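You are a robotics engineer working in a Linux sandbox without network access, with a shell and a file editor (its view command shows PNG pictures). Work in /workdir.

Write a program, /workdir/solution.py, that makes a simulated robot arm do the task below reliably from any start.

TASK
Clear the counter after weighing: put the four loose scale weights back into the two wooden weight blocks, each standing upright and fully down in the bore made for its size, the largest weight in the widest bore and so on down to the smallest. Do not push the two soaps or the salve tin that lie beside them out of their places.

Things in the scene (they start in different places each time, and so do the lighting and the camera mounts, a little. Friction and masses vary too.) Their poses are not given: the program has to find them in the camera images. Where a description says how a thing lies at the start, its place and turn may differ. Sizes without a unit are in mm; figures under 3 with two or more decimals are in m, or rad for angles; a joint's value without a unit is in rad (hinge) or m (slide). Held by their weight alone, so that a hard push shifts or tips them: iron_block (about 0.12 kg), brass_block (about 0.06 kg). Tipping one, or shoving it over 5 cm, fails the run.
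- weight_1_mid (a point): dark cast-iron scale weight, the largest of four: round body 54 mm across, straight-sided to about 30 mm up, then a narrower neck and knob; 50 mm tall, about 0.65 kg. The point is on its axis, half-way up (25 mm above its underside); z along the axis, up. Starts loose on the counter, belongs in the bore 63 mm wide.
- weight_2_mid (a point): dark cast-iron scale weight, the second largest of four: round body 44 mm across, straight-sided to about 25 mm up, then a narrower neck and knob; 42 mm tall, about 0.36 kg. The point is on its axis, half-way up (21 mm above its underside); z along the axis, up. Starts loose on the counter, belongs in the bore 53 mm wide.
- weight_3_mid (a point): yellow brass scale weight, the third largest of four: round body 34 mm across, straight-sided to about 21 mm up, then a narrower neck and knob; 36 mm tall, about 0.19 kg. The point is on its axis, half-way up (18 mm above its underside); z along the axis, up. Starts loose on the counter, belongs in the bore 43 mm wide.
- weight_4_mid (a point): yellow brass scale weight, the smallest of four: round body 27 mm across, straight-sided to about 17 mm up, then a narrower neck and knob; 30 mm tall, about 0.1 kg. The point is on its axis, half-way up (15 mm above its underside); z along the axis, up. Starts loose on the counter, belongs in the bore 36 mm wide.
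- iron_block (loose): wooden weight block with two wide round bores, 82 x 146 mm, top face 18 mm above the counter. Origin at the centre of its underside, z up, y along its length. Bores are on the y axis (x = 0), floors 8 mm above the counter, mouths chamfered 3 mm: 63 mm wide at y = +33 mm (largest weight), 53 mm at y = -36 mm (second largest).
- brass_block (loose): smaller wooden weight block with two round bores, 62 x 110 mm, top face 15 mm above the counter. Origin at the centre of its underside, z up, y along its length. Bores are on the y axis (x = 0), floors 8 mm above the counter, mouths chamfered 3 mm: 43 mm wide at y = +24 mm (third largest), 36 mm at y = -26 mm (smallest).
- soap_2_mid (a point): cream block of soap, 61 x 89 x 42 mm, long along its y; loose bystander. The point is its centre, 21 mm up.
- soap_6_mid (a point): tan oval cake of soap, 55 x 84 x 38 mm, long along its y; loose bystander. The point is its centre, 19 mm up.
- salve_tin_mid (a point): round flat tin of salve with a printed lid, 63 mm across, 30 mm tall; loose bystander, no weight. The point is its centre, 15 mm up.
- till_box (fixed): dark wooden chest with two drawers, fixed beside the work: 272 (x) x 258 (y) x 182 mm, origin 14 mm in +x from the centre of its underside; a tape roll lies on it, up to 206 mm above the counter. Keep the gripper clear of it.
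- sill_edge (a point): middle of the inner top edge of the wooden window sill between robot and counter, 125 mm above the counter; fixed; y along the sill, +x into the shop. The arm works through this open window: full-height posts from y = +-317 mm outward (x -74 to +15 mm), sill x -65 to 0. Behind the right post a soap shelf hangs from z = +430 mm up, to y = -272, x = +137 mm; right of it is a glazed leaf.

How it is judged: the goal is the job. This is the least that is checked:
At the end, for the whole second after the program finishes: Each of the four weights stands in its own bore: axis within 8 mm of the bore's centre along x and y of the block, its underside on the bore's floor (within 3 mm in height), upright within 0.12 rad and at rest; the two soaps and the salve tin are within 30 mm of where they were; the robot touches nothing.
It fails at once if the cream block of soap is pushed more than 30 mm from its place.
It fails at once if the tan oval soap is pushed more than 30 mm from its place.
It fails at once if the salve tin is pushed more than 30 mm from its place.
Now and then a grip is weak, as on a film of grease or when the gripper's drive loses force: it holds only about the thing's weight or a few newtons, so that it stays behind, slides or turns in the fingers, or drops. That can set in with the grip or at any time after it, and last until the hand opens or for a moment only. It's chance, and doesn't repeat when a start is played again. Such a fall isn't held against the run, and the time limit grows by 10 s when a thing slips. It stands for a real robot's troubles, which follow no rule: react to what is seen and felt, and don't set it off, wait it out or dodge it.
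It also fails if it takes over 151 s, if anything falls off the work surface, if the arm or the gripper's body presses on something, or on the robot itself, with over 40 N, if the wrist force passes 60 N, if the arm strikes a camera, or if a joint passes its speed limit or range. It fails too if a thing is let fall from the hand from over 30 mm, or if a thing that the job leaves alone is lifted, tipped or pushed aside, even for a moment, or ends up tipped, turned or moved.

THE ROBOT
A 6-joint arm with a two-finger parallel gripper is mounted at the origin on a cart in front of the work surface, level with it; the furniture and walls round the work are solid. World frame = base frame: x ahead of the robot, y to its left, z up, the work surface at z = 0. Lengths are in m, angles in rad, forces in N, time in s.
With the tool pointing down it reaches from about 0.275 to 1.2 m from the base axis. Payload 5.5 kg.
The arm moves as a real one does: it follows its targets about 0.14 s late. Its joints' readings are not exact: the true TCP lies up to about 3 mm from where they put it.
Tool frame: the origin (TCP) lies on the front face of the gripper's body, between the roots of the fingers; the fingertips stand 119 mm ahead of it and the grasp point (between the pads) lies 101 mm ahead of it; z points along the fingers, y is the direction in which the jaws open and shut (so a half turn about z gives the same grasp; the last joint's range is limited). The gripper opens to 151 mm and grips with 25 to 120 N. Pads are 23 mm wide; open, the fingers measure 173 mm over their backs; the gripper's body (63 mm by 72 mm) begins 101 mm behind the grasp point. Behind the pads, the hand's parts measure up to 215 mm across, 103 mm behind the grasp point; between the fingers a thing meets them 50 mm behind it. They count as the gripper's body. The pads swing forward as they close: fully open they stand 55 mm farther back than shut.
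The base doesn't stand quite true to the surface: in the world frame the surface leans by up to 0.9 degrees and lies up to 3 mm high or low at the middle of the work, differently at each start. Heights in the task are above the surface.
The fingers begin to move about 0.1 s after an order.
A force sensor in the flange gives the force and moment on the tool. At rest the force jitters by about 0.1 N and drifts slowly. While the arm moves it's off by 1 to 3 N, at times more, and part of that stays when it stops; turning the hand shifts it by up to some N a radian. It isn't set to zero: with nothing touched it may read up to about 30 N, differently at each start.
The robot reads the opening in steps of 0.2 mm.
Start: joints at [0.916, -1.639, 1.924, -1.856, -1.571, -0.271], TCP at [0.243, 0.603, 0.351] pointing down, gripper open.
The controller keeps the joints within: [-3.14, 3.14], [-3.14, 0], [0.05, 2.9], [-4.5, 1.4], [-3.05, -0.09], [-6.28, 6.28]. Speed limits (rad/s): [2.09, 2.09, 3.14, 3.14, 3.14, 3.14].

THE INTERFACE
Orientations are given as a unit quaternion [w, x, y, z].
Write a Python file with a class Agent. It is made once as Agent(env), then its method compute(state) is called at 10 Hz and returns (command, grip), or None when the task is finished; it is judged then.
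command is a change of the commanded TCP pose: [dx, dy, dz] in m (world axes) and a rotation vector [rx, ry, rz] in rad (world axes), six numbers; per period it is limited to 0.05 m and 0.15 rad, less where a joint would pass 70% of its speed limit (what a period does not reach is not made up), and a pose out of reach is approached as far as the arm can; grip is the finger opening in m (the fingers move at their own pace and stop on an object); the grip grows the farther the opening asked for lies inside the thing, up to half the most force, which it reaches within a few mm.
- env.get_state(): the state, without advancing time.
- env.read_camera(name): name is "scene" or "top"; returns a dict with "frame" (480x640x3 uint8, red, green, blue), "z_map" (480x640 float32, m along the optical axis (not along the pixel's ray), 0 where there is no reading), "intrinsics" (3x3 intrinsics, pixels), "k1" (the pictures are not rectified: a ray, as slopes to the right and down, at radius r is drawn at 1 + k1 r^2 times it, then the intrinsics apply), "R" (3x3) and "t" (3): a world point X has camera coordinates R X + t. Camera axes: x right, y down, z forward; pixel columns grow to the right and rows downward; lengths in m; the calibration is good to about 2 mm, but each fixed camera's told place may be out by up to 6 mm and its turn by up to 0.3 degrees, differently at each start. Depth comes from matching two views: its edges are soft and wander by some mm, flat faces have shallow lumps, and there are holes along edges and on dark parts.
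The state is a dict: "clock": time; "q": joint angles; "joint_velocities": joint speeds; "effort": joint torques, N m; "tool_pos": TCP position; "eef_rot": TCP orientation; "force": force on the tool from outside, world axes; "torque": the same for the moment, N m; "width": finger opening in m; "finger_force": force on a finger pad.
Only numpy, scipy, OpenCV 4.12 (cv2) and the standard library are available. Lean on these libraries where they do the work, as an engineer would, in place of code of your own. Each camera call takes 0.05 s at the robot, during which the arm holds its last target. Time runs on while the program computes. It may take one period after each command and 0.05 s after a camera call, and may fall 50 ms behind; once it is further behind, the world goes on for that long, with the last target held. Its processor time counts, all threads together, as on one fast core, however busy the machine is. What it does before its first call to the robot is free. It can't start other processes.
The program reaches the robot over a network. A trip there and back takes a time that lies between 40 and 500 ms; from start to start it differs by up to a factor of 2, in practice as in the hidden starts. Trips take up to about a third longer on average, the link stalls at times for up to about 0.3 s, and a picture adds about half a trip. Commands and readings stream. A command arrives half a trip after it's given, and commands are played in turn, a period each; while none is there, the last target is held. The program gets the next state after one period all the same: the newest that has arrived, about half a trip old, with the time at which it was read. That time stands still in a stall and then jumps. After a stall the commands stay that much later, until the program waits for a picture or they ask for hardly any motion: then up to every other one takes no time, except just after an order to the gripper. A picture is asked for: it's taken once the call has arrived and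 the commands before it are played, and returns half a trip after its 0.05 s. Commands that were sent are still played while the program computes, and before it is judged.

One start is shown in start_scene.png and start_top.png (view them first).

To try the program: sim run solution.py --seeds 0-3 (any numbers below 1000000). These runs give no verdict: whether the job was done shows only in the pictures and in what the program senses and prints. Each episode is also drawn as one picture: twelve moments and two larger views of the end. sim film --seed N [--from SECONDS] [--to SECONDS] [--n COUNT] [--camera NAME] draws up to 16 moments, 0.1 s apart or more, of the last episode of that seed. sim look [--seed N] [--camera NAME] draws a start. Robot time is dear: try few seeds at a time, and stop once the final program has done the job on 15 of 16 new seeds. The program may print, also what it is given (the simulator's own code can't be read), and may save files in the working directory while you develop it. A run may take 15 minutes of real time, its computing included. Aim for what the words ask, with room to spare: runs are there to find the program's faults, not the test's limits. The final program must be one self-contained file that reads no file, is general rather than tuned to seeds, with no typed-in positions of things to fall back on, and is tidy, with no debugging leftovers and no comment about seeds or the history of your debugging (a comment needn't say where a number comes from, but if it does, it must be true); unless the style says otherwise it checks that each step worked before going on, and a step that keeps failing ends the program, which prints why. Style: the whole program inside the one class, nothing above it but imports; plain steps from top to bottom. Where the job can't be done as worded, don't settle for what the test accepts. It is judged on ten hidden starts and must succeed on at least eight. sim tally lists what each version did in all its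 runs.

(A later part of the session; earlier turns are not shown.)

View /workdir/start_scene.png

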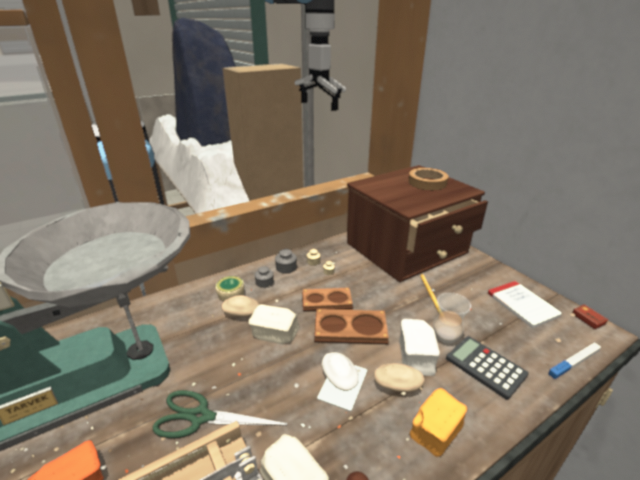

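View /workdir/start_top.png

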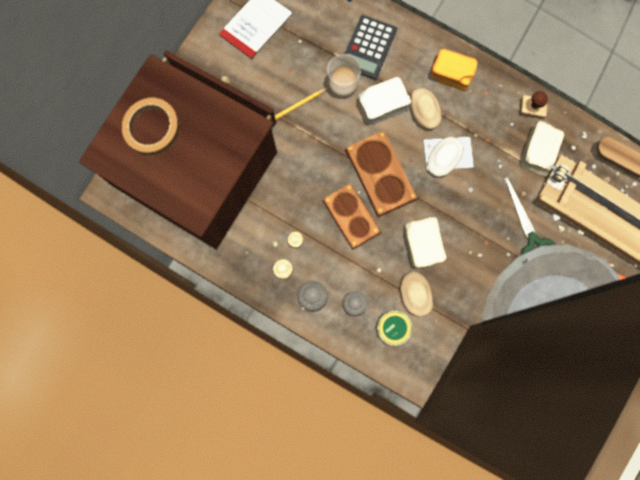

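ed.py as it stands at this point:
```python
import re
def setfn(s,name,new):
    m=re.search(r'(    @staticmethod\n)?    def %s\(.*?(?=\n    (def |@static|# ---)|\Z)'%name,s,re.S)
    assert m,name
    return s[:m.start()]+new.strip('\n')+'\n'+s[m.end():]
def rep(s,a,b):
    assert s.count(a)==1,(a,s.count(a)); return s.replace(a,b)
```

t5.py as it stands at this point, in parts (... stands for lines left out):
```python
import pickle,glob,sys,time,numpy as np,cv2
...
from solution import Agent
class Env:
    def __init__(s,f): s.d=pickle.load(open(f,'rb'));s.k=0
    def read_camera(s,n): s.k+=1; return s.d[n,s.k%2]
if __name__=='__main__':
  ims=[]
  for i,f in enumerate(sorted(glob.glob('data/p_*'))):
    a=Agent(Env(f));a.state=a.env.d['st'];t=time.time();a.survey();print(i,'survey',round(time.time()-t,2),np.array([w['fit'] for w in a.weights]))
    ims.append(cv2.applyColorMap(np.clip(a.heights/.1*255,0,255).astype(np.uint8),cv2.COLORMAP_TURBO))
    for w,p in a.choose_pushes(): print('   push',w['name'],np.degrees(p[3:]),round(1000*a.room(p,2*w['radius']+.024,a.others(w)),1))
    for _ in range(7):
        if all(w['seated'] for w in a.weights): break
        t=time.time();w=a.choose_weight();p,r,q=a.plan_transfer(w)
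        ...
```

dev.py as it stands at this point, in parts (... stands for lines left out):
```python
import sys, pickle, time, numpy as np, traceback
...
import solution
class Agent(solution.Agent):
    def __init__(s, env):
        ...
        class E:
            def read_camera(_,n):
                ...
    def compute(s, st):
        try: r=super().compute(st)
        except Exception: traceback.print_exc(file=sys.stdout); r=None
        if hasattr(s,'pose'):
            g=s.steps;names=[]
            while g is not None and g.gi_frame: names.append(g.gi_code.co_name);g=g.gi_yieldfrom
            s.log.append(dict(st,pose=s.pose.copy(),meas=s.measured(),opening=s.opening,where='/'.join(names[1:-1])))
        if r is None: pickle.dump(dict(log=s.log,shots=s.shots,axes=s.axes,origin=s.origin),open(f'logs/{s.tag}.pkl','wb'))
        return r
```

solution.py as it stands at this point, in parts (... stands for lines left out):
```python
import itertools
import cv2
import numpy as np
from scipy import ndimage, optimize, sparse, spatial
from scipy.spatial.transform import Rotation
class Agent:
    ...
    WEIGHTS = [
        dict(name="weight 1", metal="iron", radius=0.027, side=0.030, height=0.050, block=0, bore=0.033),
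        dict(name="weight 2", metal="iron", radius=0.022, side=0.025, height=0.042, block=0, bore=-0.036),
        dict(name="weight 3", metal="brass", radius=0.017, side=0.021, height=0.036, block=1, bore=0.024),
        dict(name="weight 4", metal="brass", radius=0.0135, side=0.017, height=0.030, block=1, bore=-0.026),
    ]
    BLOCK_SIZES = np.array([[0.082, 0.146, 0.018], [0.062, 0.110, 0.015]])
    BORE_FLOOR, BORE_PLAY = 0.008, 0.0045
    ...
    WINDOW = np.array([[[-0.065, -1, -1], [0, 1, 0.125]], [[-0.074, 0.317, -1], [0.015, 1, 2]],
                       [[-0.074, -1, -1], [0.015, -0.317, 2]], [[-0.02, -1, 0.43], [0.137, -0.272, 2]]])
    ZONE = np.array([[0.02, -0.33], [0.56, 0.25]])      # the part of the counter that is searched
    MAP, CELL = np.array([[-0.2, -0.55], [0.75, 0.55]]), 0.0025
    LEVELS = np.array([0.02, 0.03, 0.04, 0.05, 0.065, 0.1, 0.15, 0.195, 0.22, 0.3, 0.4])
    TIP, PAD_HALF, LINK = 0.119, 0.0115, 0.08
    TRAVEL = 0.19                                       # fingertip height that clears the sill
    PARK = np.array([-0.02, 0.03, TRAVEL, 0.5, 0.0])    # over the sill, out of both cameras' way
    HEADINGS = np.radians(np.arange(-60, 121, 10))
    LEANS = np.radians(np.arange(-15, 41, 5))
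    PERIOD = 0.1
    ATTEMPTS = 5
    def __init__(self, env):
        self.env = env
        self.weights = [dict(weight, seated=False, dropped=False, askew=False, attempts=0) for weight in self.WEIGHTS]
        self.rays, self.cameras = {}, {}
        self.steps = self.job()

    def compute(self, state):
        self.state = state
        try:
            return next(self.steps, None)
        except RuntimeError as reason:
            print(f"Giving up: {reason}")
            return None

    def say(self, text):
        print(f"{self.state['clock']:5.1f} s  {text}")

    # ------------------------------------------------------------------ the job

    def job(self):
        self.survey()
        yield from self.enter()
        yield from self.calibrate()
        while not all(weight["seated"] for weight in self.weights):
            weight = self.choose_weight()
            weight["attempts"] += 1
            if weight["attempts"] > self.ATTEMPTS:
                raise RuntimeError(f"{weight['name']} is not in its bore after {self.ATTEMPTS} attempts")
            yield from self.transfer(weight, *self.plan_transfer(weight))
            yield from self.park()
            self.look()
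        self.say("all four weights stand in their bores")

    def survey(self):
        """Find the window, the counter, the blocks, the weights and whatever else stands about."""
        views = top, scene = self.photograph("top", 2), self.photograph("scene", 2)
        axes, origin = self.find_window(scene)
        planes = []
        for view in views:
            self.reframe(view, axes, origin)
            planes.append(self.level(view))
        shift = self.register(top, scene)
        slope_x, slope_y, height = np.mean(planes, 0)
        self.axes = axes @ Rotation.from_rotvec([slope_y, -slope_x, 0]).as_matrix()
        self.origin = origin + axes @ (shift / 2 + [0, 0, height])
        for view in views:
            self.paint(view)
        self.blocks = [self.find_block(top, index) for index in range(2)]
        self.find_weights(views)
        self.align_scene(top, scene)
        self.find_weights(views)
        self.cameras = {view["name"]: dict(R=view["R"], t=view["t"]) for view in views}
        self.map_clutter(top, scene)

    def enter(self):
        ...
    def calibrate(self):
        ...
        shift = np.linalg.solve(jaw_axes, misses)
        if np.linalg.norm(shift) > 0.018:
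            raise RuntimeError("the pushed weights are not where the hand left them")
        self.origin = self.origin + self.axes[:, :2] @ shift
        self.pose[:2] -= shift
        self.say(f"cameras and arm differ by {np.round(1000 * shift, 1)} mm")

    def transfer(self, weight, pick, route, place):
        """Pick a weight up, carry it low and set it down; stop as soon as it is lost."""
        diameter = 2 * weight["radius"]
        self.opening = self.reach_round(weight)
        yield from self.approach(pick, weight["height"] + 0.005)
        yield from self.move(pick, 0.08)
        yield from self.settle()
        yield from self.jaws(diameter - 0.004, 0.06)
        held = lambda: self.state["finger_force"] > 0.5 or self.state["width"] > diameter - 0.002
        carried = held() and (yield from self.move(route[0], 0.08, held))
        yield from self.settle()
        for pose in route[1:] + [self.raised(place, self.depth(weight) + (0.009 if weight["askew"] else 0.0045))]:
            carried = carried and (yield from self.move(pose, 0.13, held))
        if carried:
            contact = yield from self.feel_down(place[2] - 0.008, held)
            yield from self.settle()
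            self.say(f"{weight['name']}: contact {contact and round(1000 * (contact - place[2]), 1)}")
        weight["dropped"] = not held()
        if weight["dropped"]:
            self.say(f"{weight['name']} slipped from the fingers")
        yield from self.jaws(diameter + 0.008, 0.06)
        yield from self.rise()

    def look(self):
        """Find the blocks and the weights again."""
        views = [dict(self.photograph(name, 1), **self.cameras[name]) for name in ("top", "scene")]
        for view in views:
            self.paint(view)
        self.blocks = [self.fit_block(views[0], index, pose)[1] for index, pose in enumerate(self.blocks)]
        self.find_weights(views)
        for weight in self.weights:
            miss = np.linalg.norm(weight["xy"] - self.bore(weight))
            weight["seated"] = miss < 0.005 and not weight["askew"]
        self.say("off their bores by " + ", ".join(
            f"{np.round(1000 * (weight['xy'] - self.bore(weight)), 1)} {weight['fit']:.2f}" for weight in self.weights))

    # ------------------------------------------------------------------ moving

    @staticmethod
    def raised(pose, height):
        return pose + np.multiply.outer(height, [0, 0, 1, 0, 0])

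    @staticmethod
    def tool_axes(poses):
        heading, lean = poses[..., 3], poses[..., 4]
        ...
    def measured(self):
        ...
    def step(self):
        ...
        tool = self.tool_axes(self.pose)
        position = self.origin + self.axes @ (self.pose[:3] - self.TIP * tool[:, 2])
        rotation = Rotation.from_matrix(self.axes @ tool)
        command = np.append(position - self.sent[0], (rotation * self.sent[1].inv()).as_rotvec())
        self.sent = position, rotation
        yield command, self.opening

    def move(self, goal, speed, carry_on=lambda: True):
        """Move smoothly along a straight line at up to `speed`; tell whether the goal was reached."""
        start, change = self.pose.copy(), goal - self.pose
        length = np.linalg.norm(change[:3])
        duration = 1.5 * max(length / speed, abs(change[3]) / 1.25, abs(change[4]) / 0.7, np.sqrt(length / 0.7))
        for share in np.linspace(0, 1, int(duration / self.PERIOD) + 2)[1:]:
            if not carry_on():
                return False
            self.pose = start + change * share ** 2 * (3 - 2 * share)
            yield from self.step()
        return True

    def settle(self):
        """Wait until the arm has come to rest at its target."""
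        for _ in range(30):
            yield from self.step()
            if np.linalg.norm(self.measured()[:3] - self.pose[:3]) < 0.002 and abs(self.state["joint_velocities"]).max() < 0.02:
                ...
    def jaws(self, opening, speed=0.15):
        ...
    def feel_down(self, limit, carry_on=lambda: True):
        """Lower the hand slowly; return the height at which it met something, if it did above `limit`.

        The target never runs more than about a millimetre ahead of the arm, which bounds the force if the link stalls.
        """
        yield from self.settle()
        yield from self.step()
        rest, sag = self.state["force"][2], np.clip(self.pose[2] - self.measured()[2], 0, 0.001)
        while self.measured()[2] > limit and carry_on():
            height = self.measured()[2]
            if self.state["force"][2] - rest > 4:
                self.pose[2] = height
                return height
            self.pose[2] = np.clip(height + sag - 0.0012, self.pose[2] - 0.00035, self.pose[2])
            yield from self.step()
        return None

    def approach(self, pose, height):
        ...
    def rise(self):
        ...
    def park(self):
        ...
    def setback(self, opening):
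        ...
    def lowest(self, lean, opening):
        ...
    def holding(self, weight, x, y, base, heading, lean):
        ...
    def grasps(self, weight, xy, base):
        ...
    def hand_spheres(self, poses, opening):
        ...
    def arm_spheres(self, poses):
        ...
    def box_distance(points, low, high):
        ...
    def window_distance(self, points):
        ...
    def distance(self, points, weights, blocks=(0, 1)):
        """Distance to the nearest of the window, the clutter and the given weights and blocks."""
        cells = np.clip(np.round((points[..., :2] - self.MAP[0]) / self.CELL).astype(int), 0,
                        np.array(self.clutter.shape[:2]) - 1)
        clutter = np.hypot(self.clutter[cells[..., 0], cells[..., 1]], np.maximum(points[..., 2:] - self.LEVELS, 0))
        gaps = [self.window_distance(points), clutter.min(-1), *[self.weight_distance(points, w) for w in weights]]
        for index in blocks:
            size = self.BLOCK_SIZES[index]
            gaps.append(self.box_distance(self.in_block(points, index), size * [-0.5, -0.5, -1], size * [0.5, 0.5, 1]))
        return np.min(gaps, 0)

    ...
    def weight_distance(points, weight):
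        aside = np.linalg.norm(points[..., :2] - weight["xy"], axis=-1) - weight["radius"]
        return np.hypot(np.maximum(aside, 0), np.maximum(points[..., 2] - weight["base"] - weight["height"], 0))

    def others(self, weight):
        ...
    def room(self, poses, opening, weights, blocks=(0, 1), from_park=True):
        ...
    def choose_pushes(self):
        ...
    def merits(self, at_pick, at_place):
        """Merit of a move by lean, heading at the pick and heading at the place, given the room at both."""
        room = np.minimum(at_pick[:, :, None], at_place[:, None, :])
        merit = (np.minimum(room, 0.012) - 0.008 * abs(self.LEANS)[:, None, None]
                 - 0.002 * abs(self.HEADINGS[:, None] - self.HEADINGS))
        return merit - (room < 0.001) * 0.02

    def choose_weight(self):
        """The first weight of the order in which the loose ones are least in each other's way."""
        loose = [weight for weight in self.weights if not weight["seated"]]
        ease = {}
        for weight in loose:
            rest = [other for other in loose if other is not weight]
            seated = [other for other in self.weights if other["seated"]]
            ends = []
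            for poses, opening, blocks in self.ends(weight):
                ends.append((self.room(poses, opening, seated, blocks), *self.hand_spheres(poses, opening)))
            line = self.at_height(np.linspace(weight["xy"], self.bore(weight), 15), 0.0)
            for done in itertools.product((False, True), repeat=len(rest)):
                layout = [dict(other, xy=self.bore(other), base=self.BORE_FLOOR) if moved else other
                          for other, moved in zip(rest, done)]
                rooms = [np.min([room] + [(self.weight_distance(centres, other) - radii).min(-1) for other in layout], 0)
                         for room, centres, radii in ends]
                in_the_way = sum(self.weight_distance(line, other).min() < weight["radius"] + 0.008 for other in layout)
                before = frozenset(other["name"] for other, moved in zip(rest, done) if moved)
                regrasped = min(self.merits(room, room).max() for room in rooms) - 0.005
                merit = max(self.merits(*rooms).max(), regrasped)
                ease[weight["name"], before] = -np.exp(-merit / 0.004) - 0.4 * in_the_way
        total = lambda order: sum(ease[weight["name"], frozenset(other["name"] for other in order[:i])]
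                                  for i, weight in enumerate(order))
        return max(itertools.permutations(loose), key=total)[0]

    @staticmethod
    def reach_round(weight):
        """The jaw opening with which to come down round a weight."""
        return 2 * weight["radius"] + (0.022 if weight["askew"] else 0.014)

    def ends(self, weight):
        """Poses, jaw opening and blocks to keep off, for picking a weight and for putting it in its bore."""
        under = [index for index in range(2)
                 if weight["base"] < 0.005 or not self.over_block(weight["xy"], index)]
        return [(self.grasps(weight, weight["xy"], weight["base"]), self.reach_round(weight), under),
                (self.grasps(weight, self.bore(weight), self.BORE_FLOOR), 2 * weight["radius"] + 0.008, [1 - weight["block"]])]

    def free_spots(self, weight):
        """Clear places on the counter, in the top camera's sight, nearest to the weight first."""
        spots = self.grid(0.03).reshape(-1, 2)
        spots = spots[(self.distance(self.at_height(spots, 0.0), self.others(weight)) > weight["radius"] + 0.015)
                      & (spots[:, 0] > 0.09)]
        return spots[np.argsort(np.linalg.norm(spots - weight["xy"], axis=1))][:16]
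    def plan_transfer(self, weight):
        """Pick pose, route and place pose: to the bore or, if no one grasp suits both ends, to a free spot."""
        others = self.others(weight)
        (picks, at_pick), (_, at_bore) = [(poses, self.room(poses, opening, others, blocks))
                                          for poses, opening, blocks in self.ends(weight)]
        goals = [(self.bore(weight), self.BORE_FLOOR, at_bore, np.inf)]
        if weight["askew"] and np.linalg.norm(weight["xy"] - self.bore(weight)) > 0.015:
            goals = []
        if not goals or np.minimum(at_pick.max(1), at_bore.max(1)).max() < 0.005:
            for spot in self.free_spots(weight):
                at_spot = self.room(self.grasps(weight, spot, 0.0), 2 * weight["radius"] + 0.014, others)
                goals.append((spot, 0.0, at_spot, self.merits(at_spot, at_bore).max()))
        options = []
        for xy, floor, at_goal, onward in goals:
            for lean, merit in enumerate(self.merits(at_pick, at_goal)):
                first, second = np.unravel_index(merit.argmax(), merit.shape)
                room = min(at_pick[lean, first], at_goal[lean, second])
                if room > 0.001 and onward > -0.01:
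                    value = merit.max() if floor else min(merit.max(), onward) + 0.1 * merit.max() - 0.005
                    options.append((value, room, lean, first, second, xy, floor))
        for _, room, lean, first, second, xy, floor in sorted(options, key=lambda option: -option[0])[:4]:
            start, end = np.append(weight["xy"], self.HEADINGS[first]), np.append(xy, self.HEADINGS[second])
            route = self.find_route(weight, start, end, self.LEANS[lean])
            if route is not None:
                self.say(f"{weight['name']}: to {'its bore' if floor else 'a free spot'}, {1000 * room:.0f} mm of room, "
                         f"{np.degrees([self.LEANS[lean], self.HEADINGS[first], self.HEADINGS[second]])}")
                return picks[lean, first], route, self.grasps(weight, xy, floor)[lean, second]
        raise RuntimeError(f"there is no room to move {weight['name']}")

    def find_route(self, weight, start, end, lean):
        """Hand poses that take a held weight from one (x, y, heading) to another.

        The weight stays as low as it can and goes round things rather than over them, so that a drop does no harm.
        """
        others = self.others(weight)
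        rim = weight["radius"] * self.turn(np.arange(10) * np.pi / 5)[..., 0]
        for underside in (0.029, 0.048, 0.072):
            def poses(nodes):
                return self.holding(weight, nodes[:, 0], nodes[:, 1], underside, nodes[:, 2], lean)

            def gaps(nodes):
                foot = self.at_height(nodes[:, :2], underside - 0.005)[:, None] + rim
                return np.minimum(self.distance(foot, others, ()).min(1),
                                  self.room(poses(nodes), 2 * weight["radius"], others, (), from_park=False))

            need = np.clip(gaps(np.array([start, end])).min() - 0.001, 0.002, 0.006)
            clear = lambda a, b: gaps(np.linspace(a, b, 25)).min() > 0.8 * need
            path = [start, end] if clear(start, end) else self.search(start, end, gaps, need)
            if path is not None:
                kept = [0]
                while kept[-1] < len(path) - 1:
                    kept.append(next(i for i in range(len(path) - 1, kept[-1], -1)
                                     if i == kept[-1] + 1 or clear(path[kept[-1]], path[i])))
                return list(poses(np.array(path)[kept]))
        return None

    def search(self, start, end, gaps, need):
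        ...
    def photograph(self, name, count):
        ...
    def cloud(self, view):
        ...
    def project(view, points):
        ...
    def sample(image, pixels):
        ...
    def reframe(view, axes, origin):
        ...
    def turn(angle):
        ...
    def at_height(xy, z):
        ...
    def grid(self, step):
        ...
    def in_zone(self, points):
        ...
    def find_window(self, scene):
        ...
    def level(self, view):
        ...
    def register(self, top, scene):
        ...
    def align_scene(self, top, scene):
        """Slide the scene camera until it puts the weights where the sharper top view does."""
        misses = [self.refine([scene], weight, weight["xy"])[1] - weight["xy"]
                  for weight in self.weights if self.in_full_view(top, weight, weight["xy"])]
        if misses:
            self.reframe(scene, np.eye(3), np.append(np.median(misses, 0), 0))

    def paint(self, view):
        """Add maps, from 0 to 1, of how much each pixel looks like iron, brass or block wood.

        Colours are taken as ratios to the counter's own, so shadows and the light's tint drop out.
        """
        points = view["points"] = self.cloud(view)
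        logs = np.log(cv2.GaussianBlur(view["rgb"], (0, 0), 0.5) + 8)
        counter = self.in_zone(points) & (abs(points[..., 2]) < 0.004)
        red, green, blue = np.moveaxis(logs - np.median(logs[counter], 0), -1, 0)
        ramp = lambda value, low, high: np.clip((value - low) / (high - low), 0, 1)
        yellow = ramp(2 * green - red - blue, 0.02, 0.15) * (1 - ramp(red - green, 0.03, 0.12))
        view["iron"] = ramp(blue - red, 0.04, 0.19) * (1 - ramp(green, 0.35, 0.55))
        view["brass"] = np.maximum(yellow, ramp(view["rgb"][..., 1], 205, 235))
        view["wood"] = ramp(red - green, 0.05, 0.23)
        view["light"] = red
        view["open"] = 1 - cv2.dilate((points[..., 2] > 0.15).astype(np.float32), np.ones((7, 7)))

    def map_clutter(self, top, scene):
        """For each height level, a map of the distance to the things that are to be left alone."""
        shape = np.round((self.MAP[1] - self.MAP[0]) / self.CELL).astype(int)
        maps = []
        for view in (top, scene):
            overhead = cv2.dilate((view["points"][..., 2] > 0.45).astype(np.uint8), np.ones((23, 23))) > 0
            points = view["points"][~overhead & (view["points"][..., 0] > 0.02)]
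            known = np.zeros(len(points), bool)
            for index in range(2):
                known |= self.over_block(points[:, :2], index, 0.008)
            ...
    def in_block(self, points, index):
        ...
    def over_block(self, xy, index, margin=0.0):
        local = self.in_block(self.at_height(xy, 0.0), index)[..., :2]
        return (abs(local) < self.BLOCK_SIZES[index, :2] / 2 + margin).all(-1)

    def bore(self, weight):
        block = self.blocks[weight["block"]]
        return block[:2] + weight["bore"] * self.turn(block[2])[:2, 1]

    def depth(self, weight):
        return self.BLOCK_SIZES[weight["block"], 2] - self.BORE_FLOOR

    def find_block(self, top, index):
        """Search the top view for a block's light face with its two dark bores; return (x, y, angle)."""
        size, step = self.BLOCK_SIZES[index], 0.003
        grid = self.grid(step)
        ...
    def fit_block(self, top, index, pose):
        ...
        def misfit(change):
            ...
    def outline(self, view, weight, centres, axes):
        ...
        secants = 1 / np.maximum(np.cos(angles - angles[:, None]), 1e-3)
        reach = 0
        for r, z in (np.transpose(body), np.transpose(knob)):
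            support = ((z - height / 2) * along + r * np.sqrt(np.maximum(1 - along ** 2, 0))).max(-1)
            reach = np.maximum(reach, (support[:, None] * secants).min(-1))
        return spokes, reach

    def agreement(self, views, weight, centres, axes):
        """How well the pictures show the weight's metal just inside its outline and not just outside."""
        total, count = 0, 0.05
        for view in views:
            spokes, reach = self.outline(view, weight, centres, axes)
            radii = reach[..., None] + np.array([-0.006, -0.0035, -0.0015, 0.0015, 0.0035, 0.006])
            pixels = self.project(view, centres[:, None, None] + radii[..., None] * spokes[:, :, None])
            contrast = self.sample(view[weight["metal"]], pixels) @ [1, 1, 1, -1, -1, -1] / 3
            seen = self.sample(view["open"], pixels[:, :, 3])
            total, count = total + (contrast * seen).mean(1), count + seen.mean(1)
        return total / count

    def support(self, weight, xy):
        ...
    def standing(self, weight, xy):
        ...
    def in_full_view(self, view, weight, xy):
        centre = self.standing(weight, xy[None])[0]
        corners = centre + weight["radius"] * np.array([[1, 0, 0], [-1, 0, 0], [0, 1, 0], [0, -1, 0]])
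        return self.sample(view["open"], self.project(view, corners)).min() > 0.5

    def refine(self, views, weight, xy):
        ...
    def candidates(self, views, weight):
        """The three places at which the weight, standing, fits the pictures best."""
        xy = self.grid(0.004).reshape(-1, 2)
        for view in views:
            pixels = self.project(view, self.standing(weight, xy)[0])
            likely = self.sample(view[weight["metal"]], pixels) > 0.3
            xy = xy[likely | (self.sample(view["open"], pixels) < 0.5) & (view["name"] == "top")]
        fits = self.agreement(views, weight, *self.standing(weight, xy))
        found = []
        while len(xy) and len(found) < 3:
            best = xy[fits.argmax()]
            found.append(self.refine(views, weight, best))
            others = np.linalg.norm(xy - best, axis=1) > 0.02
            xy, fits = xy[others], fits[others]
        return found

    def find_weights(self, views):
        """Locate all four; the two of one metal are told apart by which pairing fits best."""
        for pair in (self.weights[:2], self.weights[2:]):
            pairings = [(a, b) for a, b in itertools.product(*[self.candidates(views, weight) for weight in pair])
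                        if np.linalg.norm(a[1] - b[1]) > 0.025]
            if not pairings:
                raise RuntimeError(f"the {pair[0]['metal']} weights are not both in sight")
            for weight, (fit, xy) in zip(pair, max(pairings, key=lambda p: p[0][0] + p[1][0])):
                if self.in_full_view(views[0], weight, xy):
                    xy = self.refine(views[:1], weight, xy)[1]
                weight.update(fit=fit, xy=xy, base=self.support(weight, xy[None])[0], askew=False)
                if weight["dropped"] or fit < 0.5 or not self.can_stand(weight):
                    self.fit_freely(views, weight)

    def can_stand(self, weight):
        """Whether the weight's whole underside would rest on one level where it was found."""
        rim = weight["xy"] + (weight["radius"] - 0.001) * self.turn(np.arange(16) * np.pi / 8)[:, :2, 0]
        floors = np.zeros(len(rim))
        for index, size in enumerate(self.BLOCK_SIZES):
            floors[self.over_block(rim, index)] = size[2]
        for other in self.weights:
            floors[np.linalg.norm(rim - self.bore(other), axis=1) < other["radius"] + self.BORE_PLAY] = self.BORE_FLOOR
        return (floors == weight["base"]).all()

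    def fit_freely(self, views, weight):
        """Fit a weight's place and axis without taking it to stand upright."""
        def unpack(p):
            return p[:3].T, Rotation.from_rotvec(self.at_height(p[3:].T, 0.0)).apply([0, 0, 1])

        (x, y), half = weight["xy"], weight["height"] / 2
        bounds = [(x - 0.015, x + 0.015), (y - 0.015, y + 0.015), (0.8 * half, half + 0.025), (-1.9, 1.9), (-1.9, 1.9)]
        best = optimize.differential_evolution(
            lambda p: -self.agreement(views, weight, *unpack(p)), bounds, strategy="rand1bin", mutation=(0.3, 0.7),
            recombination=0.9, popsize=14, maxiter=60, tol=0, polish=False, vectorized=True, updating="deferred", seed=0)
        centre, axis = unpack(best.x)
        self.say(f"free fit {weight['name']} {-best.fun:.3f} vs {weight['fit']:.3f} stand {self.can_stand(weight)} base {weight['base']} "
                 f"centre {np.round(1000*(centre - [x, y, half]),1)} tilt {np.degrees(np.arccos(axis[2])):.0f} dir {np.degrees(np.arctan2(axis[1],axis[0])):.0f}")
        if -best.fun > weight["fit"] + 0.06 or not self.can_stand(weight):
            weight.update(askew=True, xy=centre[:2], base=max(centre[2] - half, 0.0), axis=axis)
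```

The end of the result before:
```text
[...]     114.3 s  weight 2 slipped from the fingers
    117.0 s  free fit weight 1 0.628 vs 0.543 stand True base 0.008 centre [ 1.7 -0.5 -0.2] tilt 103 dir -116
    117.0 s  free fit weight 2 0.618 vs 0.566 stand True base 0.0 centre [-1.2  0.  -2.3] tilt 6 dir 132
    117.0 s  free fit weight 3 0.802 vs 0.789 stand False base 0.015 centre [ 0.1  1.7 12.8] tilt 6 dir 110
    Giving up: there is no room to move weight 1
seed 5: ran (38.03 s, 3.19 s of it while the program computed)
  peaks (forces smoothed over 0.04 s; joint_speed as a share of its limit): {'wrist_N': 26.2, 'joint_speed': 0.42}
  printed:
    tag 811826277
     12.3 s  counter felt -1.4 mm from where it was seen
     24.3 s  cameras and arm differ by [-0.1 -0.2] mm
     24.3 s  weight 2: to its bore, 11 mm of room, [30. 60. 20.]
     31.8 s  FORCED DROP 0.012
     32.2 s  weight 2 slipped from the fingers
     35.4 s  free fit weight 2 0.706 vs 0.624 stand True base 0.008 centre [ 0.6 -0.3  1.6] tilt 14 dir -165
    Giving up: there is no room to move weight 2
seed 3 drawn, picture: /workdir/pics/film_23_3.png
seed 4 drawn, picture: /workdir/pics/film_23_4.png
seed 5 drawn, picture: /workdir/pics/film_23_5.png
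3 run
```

```bash
cd /workdir; cat > crops.py <<'E'
import pickle,sys,numpy as np,cv2
from solution import Agent
rows=[]
for spec in sys.argv[1:]:
    tag,t=spec.split(':');L=pickle.load(open(f'logs/{tag}.pkl','rb'));row=[]
    for n in ('top','scene'):
        c=min([s for s in L['shots'] if s[0]==n],key=lambda s:abs(s[1]-float(t)))[2]
        u,v=Agent.project(c,L['origin']+L['axes']@[.28,-.03,0.01]).astype(int);w=70 if n=='top' else 60
        row.append(cv2.resize(c['frame'][v-w:v+w,u-w:u+w,::-1],(480,480),interpolation=cv2.INTER_CUBIC))
    rows.append(np.hstack(row))
if len(rows)%2: rows.append(rows[0]*0)
cv2.imwrite('o.png',np.vstack([np.hstack(rows[k:k+2]) for k in range(0,len(rows),2)]))
E
python3 crops.py 811837398:34 811837398:106 811837398:117 811826277:35; sim film --seed 3 --from 29.7 --to 32.7 --n 4 --camera scene;sim film --seed 3 --from 95 --to 147 --n 2 --camera scene
```

View /workdir/o.png

```text
picture: /workdir/pics/part_2_3.png
picture: /workdir/pics/part_3_3.png
```

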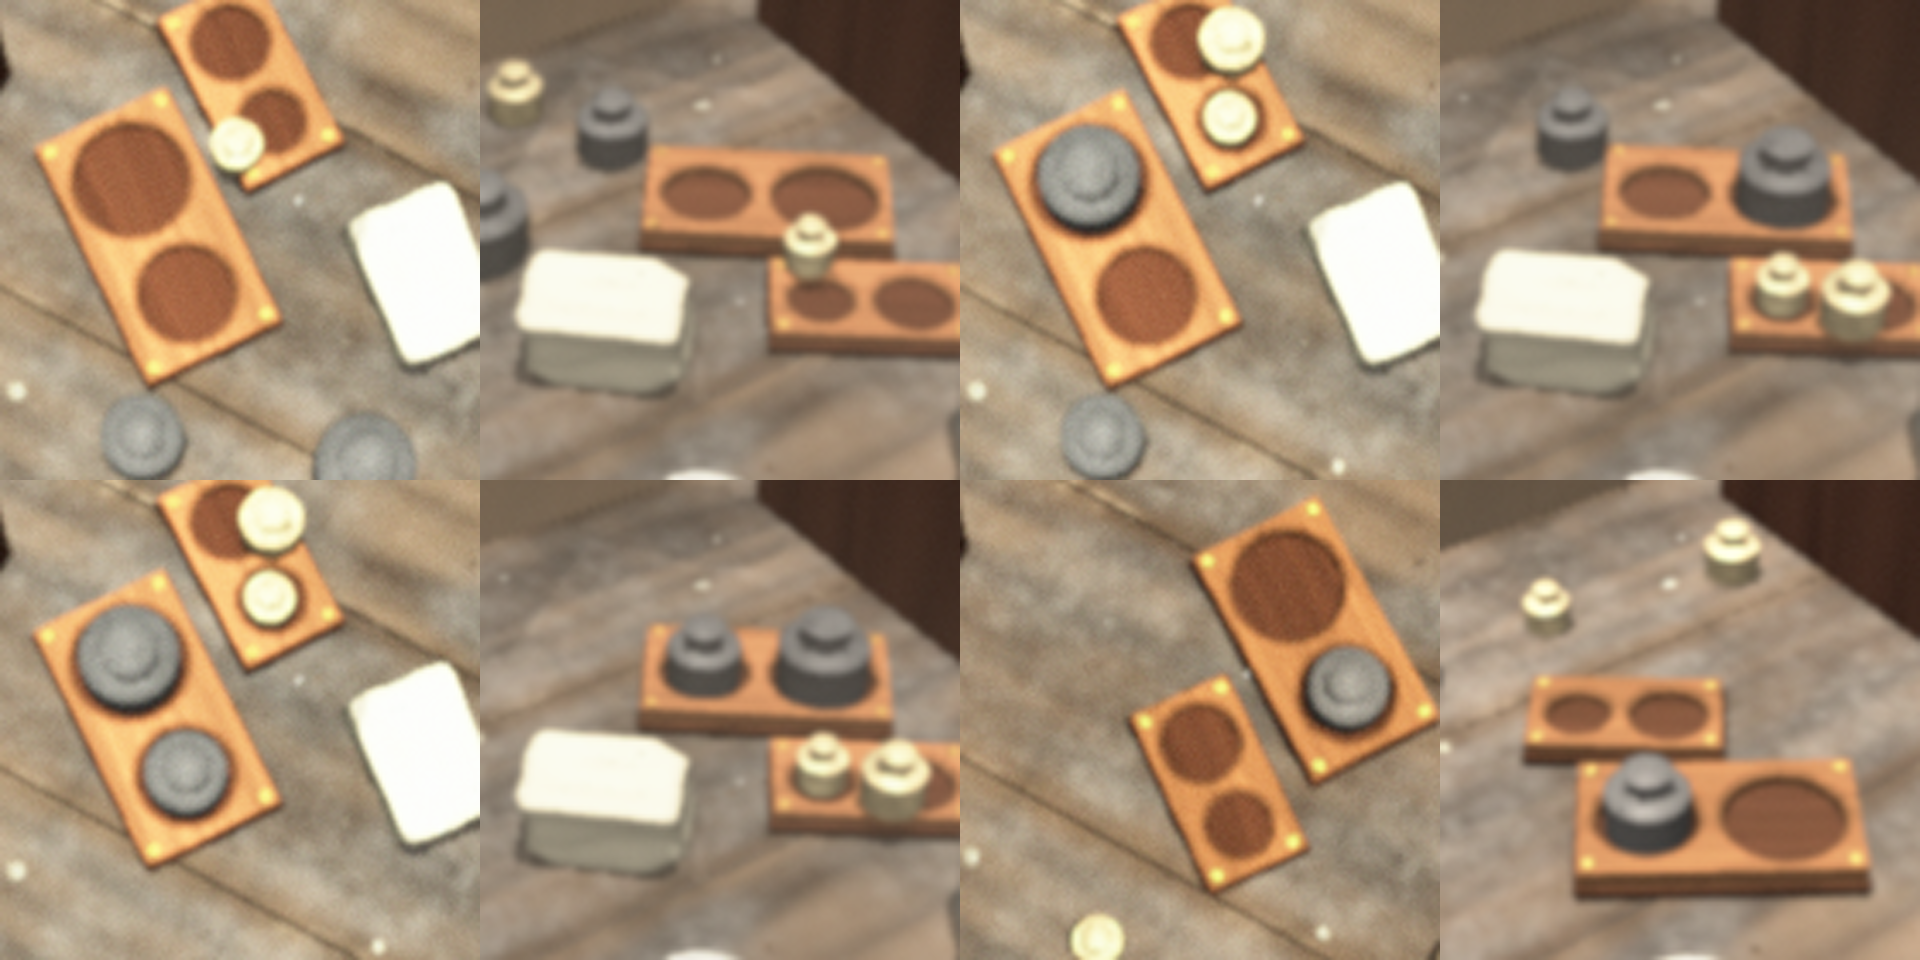

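```bash
cd /workdir; cat > e7.py <<'E'
from ed import *
s=open('solution.py').read()
s=setfn(s,'paint','''
    def paint(self, view):
        """Add maps, from 0 to 1, of how much each pixel looks like iron, brass or block wood.

        Colours are taken as ratios to the counter's own, so shadows and the light's tint drop out.
        """
        points = view["points"] = self.cloud(view)
        logs = np.log(cv2.GaussianBlur(view["rgb"], (0, 0), 0.5) + 8)
        counter = self.in_zone(points) & (abs(points[..., 2]) < 0.004)
        red, green, blue = np.moveaxis(logs - np.median(logs[counter], 0), -1, 0)
        ramp = lambda value, low, high: np.clip((value - low) / (high - low), 0, 1)
        spread = lambda image, size: cv2.dilate(image, np.ones((size, size)))
        yellow = ramp(2 * green - red - blue, 0.02, 0.15) * (1 - ramp(red - green, 0.03, 0.12))
        metals = dict(iron=ramp(blue - red, 0.04, 0.19) * (1 - ramp(green, 0.35, 0.55)),
                      brass=np.maximum(yellow, ramp(view["rgb"][..., 1], 205, 235)))
        view["wood"], view["light"] = ramp(red - green, 0.05, 0.23), red
        # The wood's strong colour bleeds over the edge of a weight; this gives that edge back.
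        border = spread(view["wood"], 5) * (1 - ramp(red - green, 0.02, 0.26))
        for metal, share in metals.items():
            view[metal] = np.maximum(share, border * spread(share, 5))
        view["nearest"] = -spread(-np.where(view["depth"] > 0, view["depth"], 9).astype(np.float32), 5)
''')
s=rep(s,'''seen = self.sample(view["open"], pixels[:, :, 3])''','''seen = self.unhidden(view, weight, centres[:, None], pixels[:, :, 3])''')
s=rep(s,'''    def agreement(''','''    def unhidden(self, view, weight, centres, pixels):
        """Whether nothing stands in front of a weight with these centres at these pixels."""
        return self.sample(view["nearest"], pixels) > centres @ view["R"][2] + view["t"][2] - weight["height"] - 0.02

    def agreement(''')
s=rep(s,'''self.sample(view["open"], self.project(view, corners)).min() > 0.5''','''self.unhidden(view, weight, centre, self.project(view, corners)).all()''')
a=s.index("        for view in views:\n            pixels = self.project(view, self.standing");b=s.index("        fits = self.agreement(views, weight, *self.standing(weight, xy))")
s=s[:a]+'''        centres = self.standing(weight, xy)[0]
        likely, hidden = False, True
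        for view in views:
            pixels = self.project(view, centres)
            behind = self.sample(view["nearest"], pixels) - centres @ view["R"][2] - view["t"][2]
            likely |= hidden & (self.sample(view[weight["metal"]], pixels) > 0.3) & (behind > -0.06) & (behind < 0.012)
            hidden &= behind <= -0.06
        xy = xy[likely]
'''+s[b:]
s=rep(s,"return list(poses(np","return list(poses(np")
open('solution.py','w').write(s)
E
cp solution.py s_old.py; python3 e7.py; cat > t9.py <<'E'
import pickle,glob,sys,time,numpy as np,cv2
np.set_printoptions(precision=1,suppress=True,linewidth=200)
from solution import Agent
class Env:
    def __init__(s,L): s.q=list(L['shots'])
    def read_camera(s,n): x=s.q.pop(0);assert x[0]==n;s.t=x[1];return x[2]
if __name__=='__main__':
  for tag in sys.argv[1:]:
    L=pickle.load(open(f'logs/{tag}.pkl','rb'));e=Env(L);a=Agent(e);a.state={'clock':0};a.survey();print(tag)
    say=a.say;a.say=lambda t:None
    seen=set()
    while e.q:
        views=[dict(a.photograph(n,1),**a.cameras[n]) for n in ('top','scene')]
        for v in views:a.paint(v)
        a.blocks=[a.fit_block(views[0],i,p)[1] for i,p in enumerate(a.blocks)]
        ff=a.fit_freely;a.fit_freely=lambda *x:None;a.find_weights(views);a.fit_freely=ff;a.state['clock']=e.t
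        for w in a.weights:
            key=(w['name'],*np.round(w['xy']/.02))
            if np.linalg.norm(w['xy']-a.bore(w))<.03 and (key not in seen or not e.q):
                seen.add(key);o=(w['xy']-a.bore(w))*1000;a.say=lambda t:print(round(e.t),o,t);a.fit_freely(views,w)
E
OMP_NUM_THREADS=1 python3 t9.py 550880221 551079993 551212177 811837398 811826277
```

```text
550880221
41 [ 1.2 -0.3] free fit weight 4 0.709 vs 0.686 stand True base 0.008 centre [0.2 1.3 9.5] tilt 11 dir 54
57 [-0.2  0.1] free fit weight 3 0.709 vs 0.706 stand True base 0.008 centre [ 0.4 -0.1  8.2] tilt 3 dir 31
71 [0.5 1.2] free fit weight 2 0.708 vs 0.700 stand True base 0.008 centre [-1.4  0.8  6.9] tilt 12 dir 148
71 [-0.1 -0.1] free fit weight 3 0.706 vs 0.702 stand True base 0.008 centre [ 0.8 -0.4  8.5] tilt 5 dir -11
71 [ 1.1 -0.3] free fit weight 4 0.706 vs 0.683 stand True base 0.008 centre [ 0.4  0.9 10.1] tilt 12 dir 35
551079993
53 [1.6 0.6] free fit weight 2 0.816 vs 0.809 stand True base 0.008 centre [ 0.5 -0.5  9.1] tilt 4 dir -38
70 [0.8 1.3] free fit weight 1 0.840 vs 0.827 stand True base 0.008 centre [-0.4 -0.5  9.2] tilt 3 dir -116
70 [1.2 0.6] free fit weight 2 0.816 vs 0.811 stand True base 0.008 centre [ 0.8 -0.2  9.1] tilt 4 dir -33
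93 [0.4 1.6] free fit weight 3 0.776 vs 0.749 stand True base 0.008 centre [ 1.8 -0.2  9.7] tilt 14 dir -4
106 [0.8 1.3] free fit weight 1 0.838 vs 0.826 stand True base 0.008 centre [-0.4 -0.5  9.4] tilt 3 dir -104
106 [1.5 0.6] free fit weight 2 0.816 vs 0.808 stand True base 0.008 centre [ 0.3 -0.5  9.2] tilt 4 dir -40
106 [0.3 1.6] free fit weight 3 0.775 vs 0.747 stand True base 0.008 centre [ 1.9 -0.2  9.6] tilt 14 dir -4
106 [1.1 0.8] free fit weight 4 0.764 vs 0.724 stand True base 0.008 centre [1.6 1.1 8.6] tilt 21 dir 22
551212177
39 [1.4 0.4] free fit weight 4 0.707 vs 0.680 stand True base 0.008 centre [-0.5  1.1  8.8] tilt 14 dir 88
53 [0.4 2. ] free fit weight 2 0.791 vs 0.769 stand True base 0.008 centre [-2.1  1.1  5.7] tilt 16 dir 149
69 [1.  0.6] free fit weight 3 0.695 vs 0.689 stand True base 0.008 centre [-1.4  0.8  6. ] tilt 14 dir 139
94 [0.5 0.1] free fit weight 1 0.788 vs 0.780 stand True base 0.008 centre [-1.4  0.6  6. ] tilt 10 dir 139
94 [0.4 2. ] free fit weight 2 0.776 vs 0.753 stand True base 0.008 centre [-2.   1.2  5.3] tilt 17 dir 146
94 [1.  0.5] free fit weight 3 0.696 vs 0.690 stand True base 0.008 centre [-0.1  0.6  7.3] tilt 7 dir 92
94 [1.5 0.1] free fit weight 4 0.705 vs 0.677 stand True base 0.008 centre [-0.2  1.1  9.6] tilt 12 dir 77
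811837398
34 [-22.8   8.5] free fit weight 4 0.637 vs 0.611 stand False base 0.015 centre [ 1.2  1.1 17.7] tilt 21 dir 2
70 [-0.7  0.8] free fit weight 4 0.718 vs 0.703 stand True base 0.008 centre [0.5 1.9 7.2] tilt 14 dir 88
84 [  6.9 -21. ] free fit weight 3 0.691 vs 0.686 stand False base 0.015 centre [ 0.8  1.2 13.7] tilt 3 dir 112
106 [1.1 0.2] free fit weight 1 0.737 vs 0.723 stand True base 0.008 centre [-0.4  0.2  6.7] tilt 5 dir -162
117 [1.  0.2] free fit weight 1 0.742 vs 0.729 stand True base 0.008 centre [-0.3  0.4  6.5] tilt 5 dir -164
117 [ 1. -0.] free fit weight 2 0.748 vs 0.744 stand True base 0.008 centre [-0.4 -0.1  8.1] tilt 2 dir -160
117 [  6.8 -21. ] free fit weight 3 0.690 vs 0.685 stand False base 0.015 centre [ 0.7  1.1 13.7] tilt 3 dir 114
117 [-1.   0.9] free fit weight 4 0.713 vs 0.700 stand True base 0.008 centre [0.4 1.2 7.5] tilt 10 dir 80
811826277
35 [1.3 0.6] free fit weight 2 0.841 vs 0.829 stand True base 0.008 centre [-1.   0.5  7.9] tilt 7 dir 160
```

```bash
cd /workdir; cat > e8.py <<'E'
from ed import *
s=open('solution.py').read()
s=s.replace("dropped=False","doubtful=False")
s=setfn(s,'job','''
    def job(self):
        self.survey()
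        yield from self.enter()
        yield from self.calibrate()
        while not all(weight["seated"] for weight in self.weights):
            weight, plan = self.choose_transfer()
            weight["attempts"] += 1
            if weight["attempts"] > self.ATTEMPTS:
                raise RuntimeError(f"{weight['name']} is not in its bore after {self.ATTEMPTS} attempts")
            yield from self.transfer(weight, *plan)
            yield from self.park()
            self.look()
        misses = [round(1000 * float(self.miss(weight)), 1) for weight in self.weights]
        self.say(f"all four weights stand in their bores, {misses} mm off centre")
''')
s=setfn(s,'transfer','''
    def transfer(self, weight, pick, route, place):
        """Pick a weight up, carry it and set it down by feel; stop as soon as it is lost."""
        diameter = 2 * weight["radius"]
        held = lambda: self.state["finger_force"] > 0.5 or self.state["width"] > diameter - 0.002
        self.opening = self.reach_round(weight)
        yield from self.approach(pick, weight["height"] + 0.005)
        yield from self.move(pick, 0.08)
        yield from self.settle()
        yield from self.jaws(diameter - 0.004, 0.06)
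        yield from self.move(route[0], 0.08, held)
        yield from self.settle()
        # Feeling starts high enough for a weight that meets the rim or has slid down in the fingers.
        hover = max(self.depth(weight) + 0.005, self.overlap(weight)) + 0.004 * weight["askew"]
        for pose in route[1:] + [self.raised(place, hover)]:
            yield from self.move(pose, 0.13, held)
        contact = yield from self.feel_down(place[2] - 0.008, held)
        yield from self.settle()
        if not held():
            self.say(f"{weight['name']} slipped from the fingers")
        elif contact is None:
            raise RuntimeError(f"{weight['name']} found nothing to stand on")
        else:
            self.say(f"{weight['name']} touched down {1000 * (contact - place[2]):+.1f} mm from the planned height")
        weight["doubtful"] = weight["askew"] or not held() or contact - place[2] > 0.6 * self.depth(weight)
        yield from self.jaws(diameter + 0.008, 0.06)
        yield from self.rise()
''')
s=setfn(s,'look','''
    def look(self):
        """Find the blocks and the weights again and tell which weights are seated."""
        views = [dict(self.photograph(name, 1), **self.cameras[name]) for name in ("top", "scene")]
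        for view in views:
            self.paint(view)
        for index, pose in enumerate(self.blocks):
            fit, pose = self.fit_block(views[0], index, pose)
            self.blocks[index] = pose if fit > 0.45 else self.find_block(views[0], index)
        self.find_weights(views)
        for weight in self.weights:
            weight["askew"] = False
            if weight["doubtful"] or weight["fit"] < 0.5 or not self.can_stand(weight):
                self.check_stance(views, weight)
            weight["doubtful"] = weight["askew"]
            weight["seated"] = self.miss(weight) < 0.006 and not weight["askew"]
''')
s=rep(s,''', askew=False)
                if weight["dropped"] or fit < 0.5 or not self.can_stand(weight):
                    self.fit_freely(views, weight)
''',''')
''')
s=rep(s,'''                if self.in_full_view(views[0], weight, xy):''','''                if fit < 0.3:
                    raise RuntimeError(f"{weight['name']} is not in sight")
                if self.in_full_view(views[0], weight, xy):''')
s=rep(s,'(weight["radius"] - 0.001) * self.turn','(weight["radius"] - 0.0015) * self.turn')
s=rep(s,'''    def fit_freely(self, views, weight):
        """Fit a weight's place and axis without taking it to stand upright."""''','''    def check_stance(self, views, weight):
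        """Fit a weight's place and axis freely; mark it askew unless it stands flat where it was found."""''')
a=s.index('        self.say(f"free fit');b=s.index('axis=axis)\n')+len('axis=axis)\n')
s=s[:a]+'''        base = centre[2] - half
        self.say(f"free fit {weight['name']} {-best.fun:.3f} vs {weight['fit']:.3f} stand {self.can_stand(weight)} base {weight['base']} {base:.4f} tilt {np.degrees(np.arccos(axis[2])):.0f} miss {self.miss(weight):.4f}")
        perched = weight["base"] == self.BORE_FLOOR and base > self.BORE_FLOOR + 0.0025
        if perched or -best.fun > weight["fit"] + 0.06 or not self.can_stand(weight):
            over_block = any(self.over_block(centre[:2], index) for index in range(2))
            weight.update(askew=True, xy=centre[:2], base=max(base, self.BORE_FLOOR * over_block))
            self.say(f"{weight['name']} does not stand flat")
'''+s[b:]
s=rep(s,"    def depth(self, weight):\n",'''    def miss(self, weight):
        return np.linalg.norm(weight["xy"] - self.bore(weight))

    def overlap(self, weight):
        """How far down a weight can slide before its straight side leaves the pads."""
        return weight["side"] - self.depth(weight) - 0.002

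    def depth(self, weight):
''')
s=setfn(s,'ends','''
    def ends(self, weight):
        """Poses, jaw opening and blocks to keep off, for picking a weight and for putting it in its bore."""
        taller = lambda base: np.flatnonzero(self.BLOCK_SIZES[:, 2] > base + self.depth(weight) + 0.0005)
        return [(self.grasps(weight, weight["xy"], weight["base"]), self.reach_round(weight), taller(weight["base"])),
                (self.grasps(weight, self.bore(weight), self.BORE_FLOOR), 2 * weight["radius"] + 0.008,
                 taller(self.BORE_FLOOR))]
''')
s=rep(s,'''    def choose_weight(self):
        """The first weight of the order in which the loose ones are least in each other's way."""''','''    def choose_transfer(self):
        """The next weight to move and its plan; one that lies on a block or askew comes first."""
        for weight in sorted(self.best_order(), key=lambda weight: not (weight["askew"] or weight["base"] > 0)):
            plan = self.plan_transfer(weight)
            if plan:
                return weight, plan
        raise RuntimeError("there is no room to move any of the loose weights")

    def best_order(self):
        """The order in which the loose weights are least in each other's way."""''')
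s=rep(s,"key=total)[0]","key=total)")
s=rep(s,'''        raise RuntimeError(f"there is no room to move {weight['name']}")''','''        return None''')
s=rep(s,'''"""Pick pose, route and place pose: to the bore or, if no one grasp suits both ends, to a free spot."""''','''"""Pick pose, route and place pose, or None.

        The goal is the bore, or a free spot if the weight is askew or no one grasp suits both ends.
        """''')
s=rep(s,'''        goals = [(self.bore(weight), self.BORE_FLOOR, at_bore, np.inf)]
        if weight["askew"] and np.linalg.norm(weight["xy"] - self.bore(weight)) > 0.015:
            goals = []
''','''        blocked = any(np.linalg.norm(other["xy"] - self.bore(weight)) < other["radius"] + weight["radius"] + 0.003
                      for other in others)
        if blocked and not (weight["askew"] or weight["base"] > 0):
            return None
        goals = [] if weight["askew"] or blocked else [(self.bore(weight), self.BORE_FLOOR, at_bore, np.inf)]
''')
s=rep(s,"if room > 0.001 and onward > -0.01:",'if room > -0.001 and (onward > -0.01 or weight["askew"]):')
s=rep(s,"for underside in (0.029, 0.048, 0.072):","for underside in (self.BLOCK_SIZES[0, 2] + max(self.overlap(weight), 0.011) + 0.005 * weight[\"askew\"], 0.048, 0.072):")
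s=rep(s,"need = np.clip(gaps(np.array([start, end])).min() - 0.001, 0.002, 0.006)","need = np.clip(gaps(np.array([start, end])).min() - 0.001, -0.003, 0.006)")
s=rep(s,"> 0.8 * need","> need - 0.001")
s=rep(s,"        gaps = [self.window_distance(points), clutter.min(-1),","        clutter = np.where(clutter > 0, clutter, -0.01)\n        gaps = [self.window_distance(points), clutter.min(-1),")
s=rep(s,'''        return np.hypot(np.maximum(aside, 0), np.maximum(points[..., 2] - weight["base"] - weight["height"], 0))''','''        above = points[..., 2] - weight["base"] - weight["height"]
        return np.hypot(np.maximum(aside, 0), np.maximum(above, 0)) + np.minimum(np.maximum(aside, above), 0)''')
s=rep(s,"behind < 0.012","behind < 0.02")
s=setfn(s,'move','''
    def move(self, goal, speed, carry_on=lambda: True):
        """Move smoothly along a straight line at up to `speed`, for as long as `carry_on` allows."""
        start, change = self.pose.copy(), goal - self.pose
        length = np.linalg.norm(change[:3])
        duration = 1.5 * max(length / speed, abs(change[3]) / 1.25, abs(change[4]) / 0.7, np.sqrt(length / 0.7))
        for share in np.linspace(0, 1, int(duration / self.PERIOD) + 2)[1:]:
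            if not carry_on():
                return
            self.pose = start + change * share ** 2 * (3 - 2 * share)
            yield from self.step()
''')
open('solution.py','w').write(s)
s=open('t5.py').read()
s=rep(s,"w=a.choose_weight();p,r,q=a.plan_transfer(w)","w,(p,r,q)=a.choose_transfer()")
open('t5.py','w').write(s)
s=open('dev.py').read()
s=rep(s,"        if r is None: pickle","        if r is not None and st['clock']>148: print('DEV STOP'); r=None\n        if r is None: pickle")
open('dev.py','w').write(s)
E
python3 e8.py; OMP_NUM_THREADS=1 timeout 300 python3 t5.py | paste -s -d' ' | sed 's/ \+/ /g; s/\([0-9]* survey\)/\n\1/g; s/0.0 s weight/|/g; s/ mm of room//g; s/to its bore,//g; s/push.\{20,34\} push.\{20,34\} |/|/'
```

View /workdir/pics/part_3_3.png

```text

0 survey 2.8 [0.722 0.716 0.743 0.714] | 2:  13, [40. 40. 40.] 2 0.031 0.15 | 1: to a free spot, 12, [10. 50. 40.] 2 0.036 0.29 | 1:  11, [30. 20. 20.] 2 0.036 0.13 | 3:  14, [25. 10. 10.] 2 0.03 0.08 | 4:  6, [ 30. -10. -10.] 2 0.029 0.05 
1 survey 2.49 [0.722 0.749 0.754 0.745] push weight 1 [60. 0.] 15.3 push weight 2 [-30. 0.] 12.1 | 2:  11, [ 35. 110. 50.] 2 0.031 0.15 | 1:  9, [ 25. -50. 20.] 2 0.036 0.09 | 3:  17, [35. 50. 70.] 2 0.03 0.06 | 4:  9, [ 25. -10. -20.] 2 0.029 0.04 
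2 survey 3.61 [0.669 0.643 0.698 0.716] push weight 1 [-30. 0.] 14.0 push weight 2 [60. 30.] 13.9 | 4:  12, [30. 0. 0.] 2 0.029 0.26 | 3:  9, [ 30. -30. -20.] 2 0.03 0.15 | 2:  16, [30. 70. 70.] 2 0.031 0.09 | 1:  12, [15. 90. 10.] 2 0.036 0.06 
3 survey 3.02 [0.721 0.7 0.699 0.723] push weight 1 [-30. 0.] 15.5 push weight 3 [60. 5.] 18.8 | 4:  13, [25. 70. 60.] 2 0.029 0.15 | 2:  12, [20. 30. 30.] 2 0.031 0.09 | 3:  12, [ 25. 70. -10.] 4 0.03 0.21 | 1:  11, [10. 10. 10.] 2 0.036 0.04 
4 survey 2.65 [0.654 0.672 0.762 0.762] push weight 1 [-30. 10.] 15.0 push weight 2 [60. 15.] 17.1 | 4:  14, [40. 30. 30.] 2 0.029 0.22 | 3:  14, [40. 0. 0.] 3 0.03 0.31 | 2:  12, [25. 20. 20.] 2 0.031 0.1 | 1:  12, [ 20. 100. 20.] 2 0.036 0.07 
5 survey 4.45 [0.66 0.668 0.758 0.788] push weight 4 [0. 5.] 12.7 push weight 2 [80. 25.] 16.8 | 4:  14, [30. 50. 50.] 3 0.029 0.34 | 3:  9, [ 35. 30. -10.] 6 0.03 0.55 | 1:  11, [35. 50. 90.] 2 0.036 0.08 | 2:  8, [35. 80. 90.] 2 0.031 0.04 
6 survey 3.37 [0.664 0.708 0.736 0.789] push weight 2 [60. 5.] 11.8 push weight 4 [-20. 15.] 14.9 | 2:  10, [30. 60. 20.] 2 0.031 0.16 | 1:  14, [30. 0. 0.] 3 0.036 0.2 | 4:  16, [25. 0. 0.] 2 0.029 0.07 | 3: to a free spot, 11, [ -5. -20. -40.] 2 0.03 0.21 | 3:  12, [20. 40. 0.] 2 0.03 0.04 
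7 survey 2.66 [0.677 0.687 0.748 0.722] push weight 2 [-20. 0.] 21.4 push weight 4 [70. 0.] 19.9 | 1:  14, [15. 30. 30.] 2 0.036 0.15 | 2:  8, [ 25. 120. -10.] 2 0.031 0.1 | 3:  12, [25. 20. 70.] 2 0.03 0.08 | 4:  11, [ 15. -30. -10.] 2 0.029 0.06 
8 survey 3.26 [0.561 0.626 0.746 0.719] push weight 2 [-60. 0.] 13.7 push weight 4 [30. 10.] 15.1 | 4:  12, [35. 70. 50.] 2 0.029 0.22 | 3:  7, [30. 30. 20.] 3 0.03 0.2 | 2:  11, [25. 50. 50.] 2 0.031 0.07 | 1:  10, [30. 60. 20.] 3 0.036 0.16 
9 survey 3.33 [0.676 0.634 0.794 0.762] push weight 1 [90. 10.] 13.9 push weight 2 [-10. 15.] 14.5 | 1:  12, [10. 30. 30.] 2 0.036 0.16 | 4:  12, [30. 30. 40.] 2 0.029 0.1 | 3:  11, [ 30. 30. -10.] 2 0.048 0.26 | 2:  13, [ 25. -10. -10.] 2 0.031 0.04 
10 survey 3.79 [0.704 0.645 0.717 0.772] push weight 3 [70. 5.] 15.0 push weight 1 [-20. 10.] 15.2 | 1:  2, [ 20. -20. -10.] 3 0.036 0.42 | 3:  10, [10. 40. 30.] 2 0.03 0.09 | 4:  11, [ 20. 10. -10.] 2 0.029 0.06 | 2:  6, [25. 0. 0.] 2 0.031 0.04 
11 survey 3.56 [0.712 0.72 0.721 0.72 ] push weight 4 [-40. 5.] 14.7 push weight 1 [50. 10.] 14.4 | 4:  11, [30. 80. 50.] 2 0.029 0.22 | 3:  7, [30. 80. 0.] 6 0.03 0.42 | 1:  11, [20. 60. 60.] 2 0.036 0.09 | 2:  6, [ 25. 20. -10.] 2 0.031 0.06 
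12 survey 3.48 [0.694 0.627 0.73 0.768] push weight 2 [-40. 0.] 18.1 push weight 1 [70. 15.] 18.5 | 2: to a free spot, 3, [10. 40. 50.] 3 0.031 0.53 | 2:  7, [ 35. 100. 50.] 2 0.031 0.21 | 1:  10, [30. 70. 30.] 2 0.036 0.13 | 4:  14, [30. 30. 30.] 2 0.029 0.09 | 3:  12, [ 25. -10. -10.] 2 0.03 0.06 
13 survey 3.41 [0.73 0.75 0.727 0.734] push weight 1 [-50. 5.] 14.1 push weight 3 [40. 20.] 14.9 | 2:  13, [ 30. -10. 30.] 3 0.031 0.33 | 1:  8, [20. 50. 20.] 3 0.048 0.34 | 3:  15, [20. 40. 70.] 2 0.03 0.08 | 4:  9, [ 25. 0. -20.] 2 0.029 0.05
```

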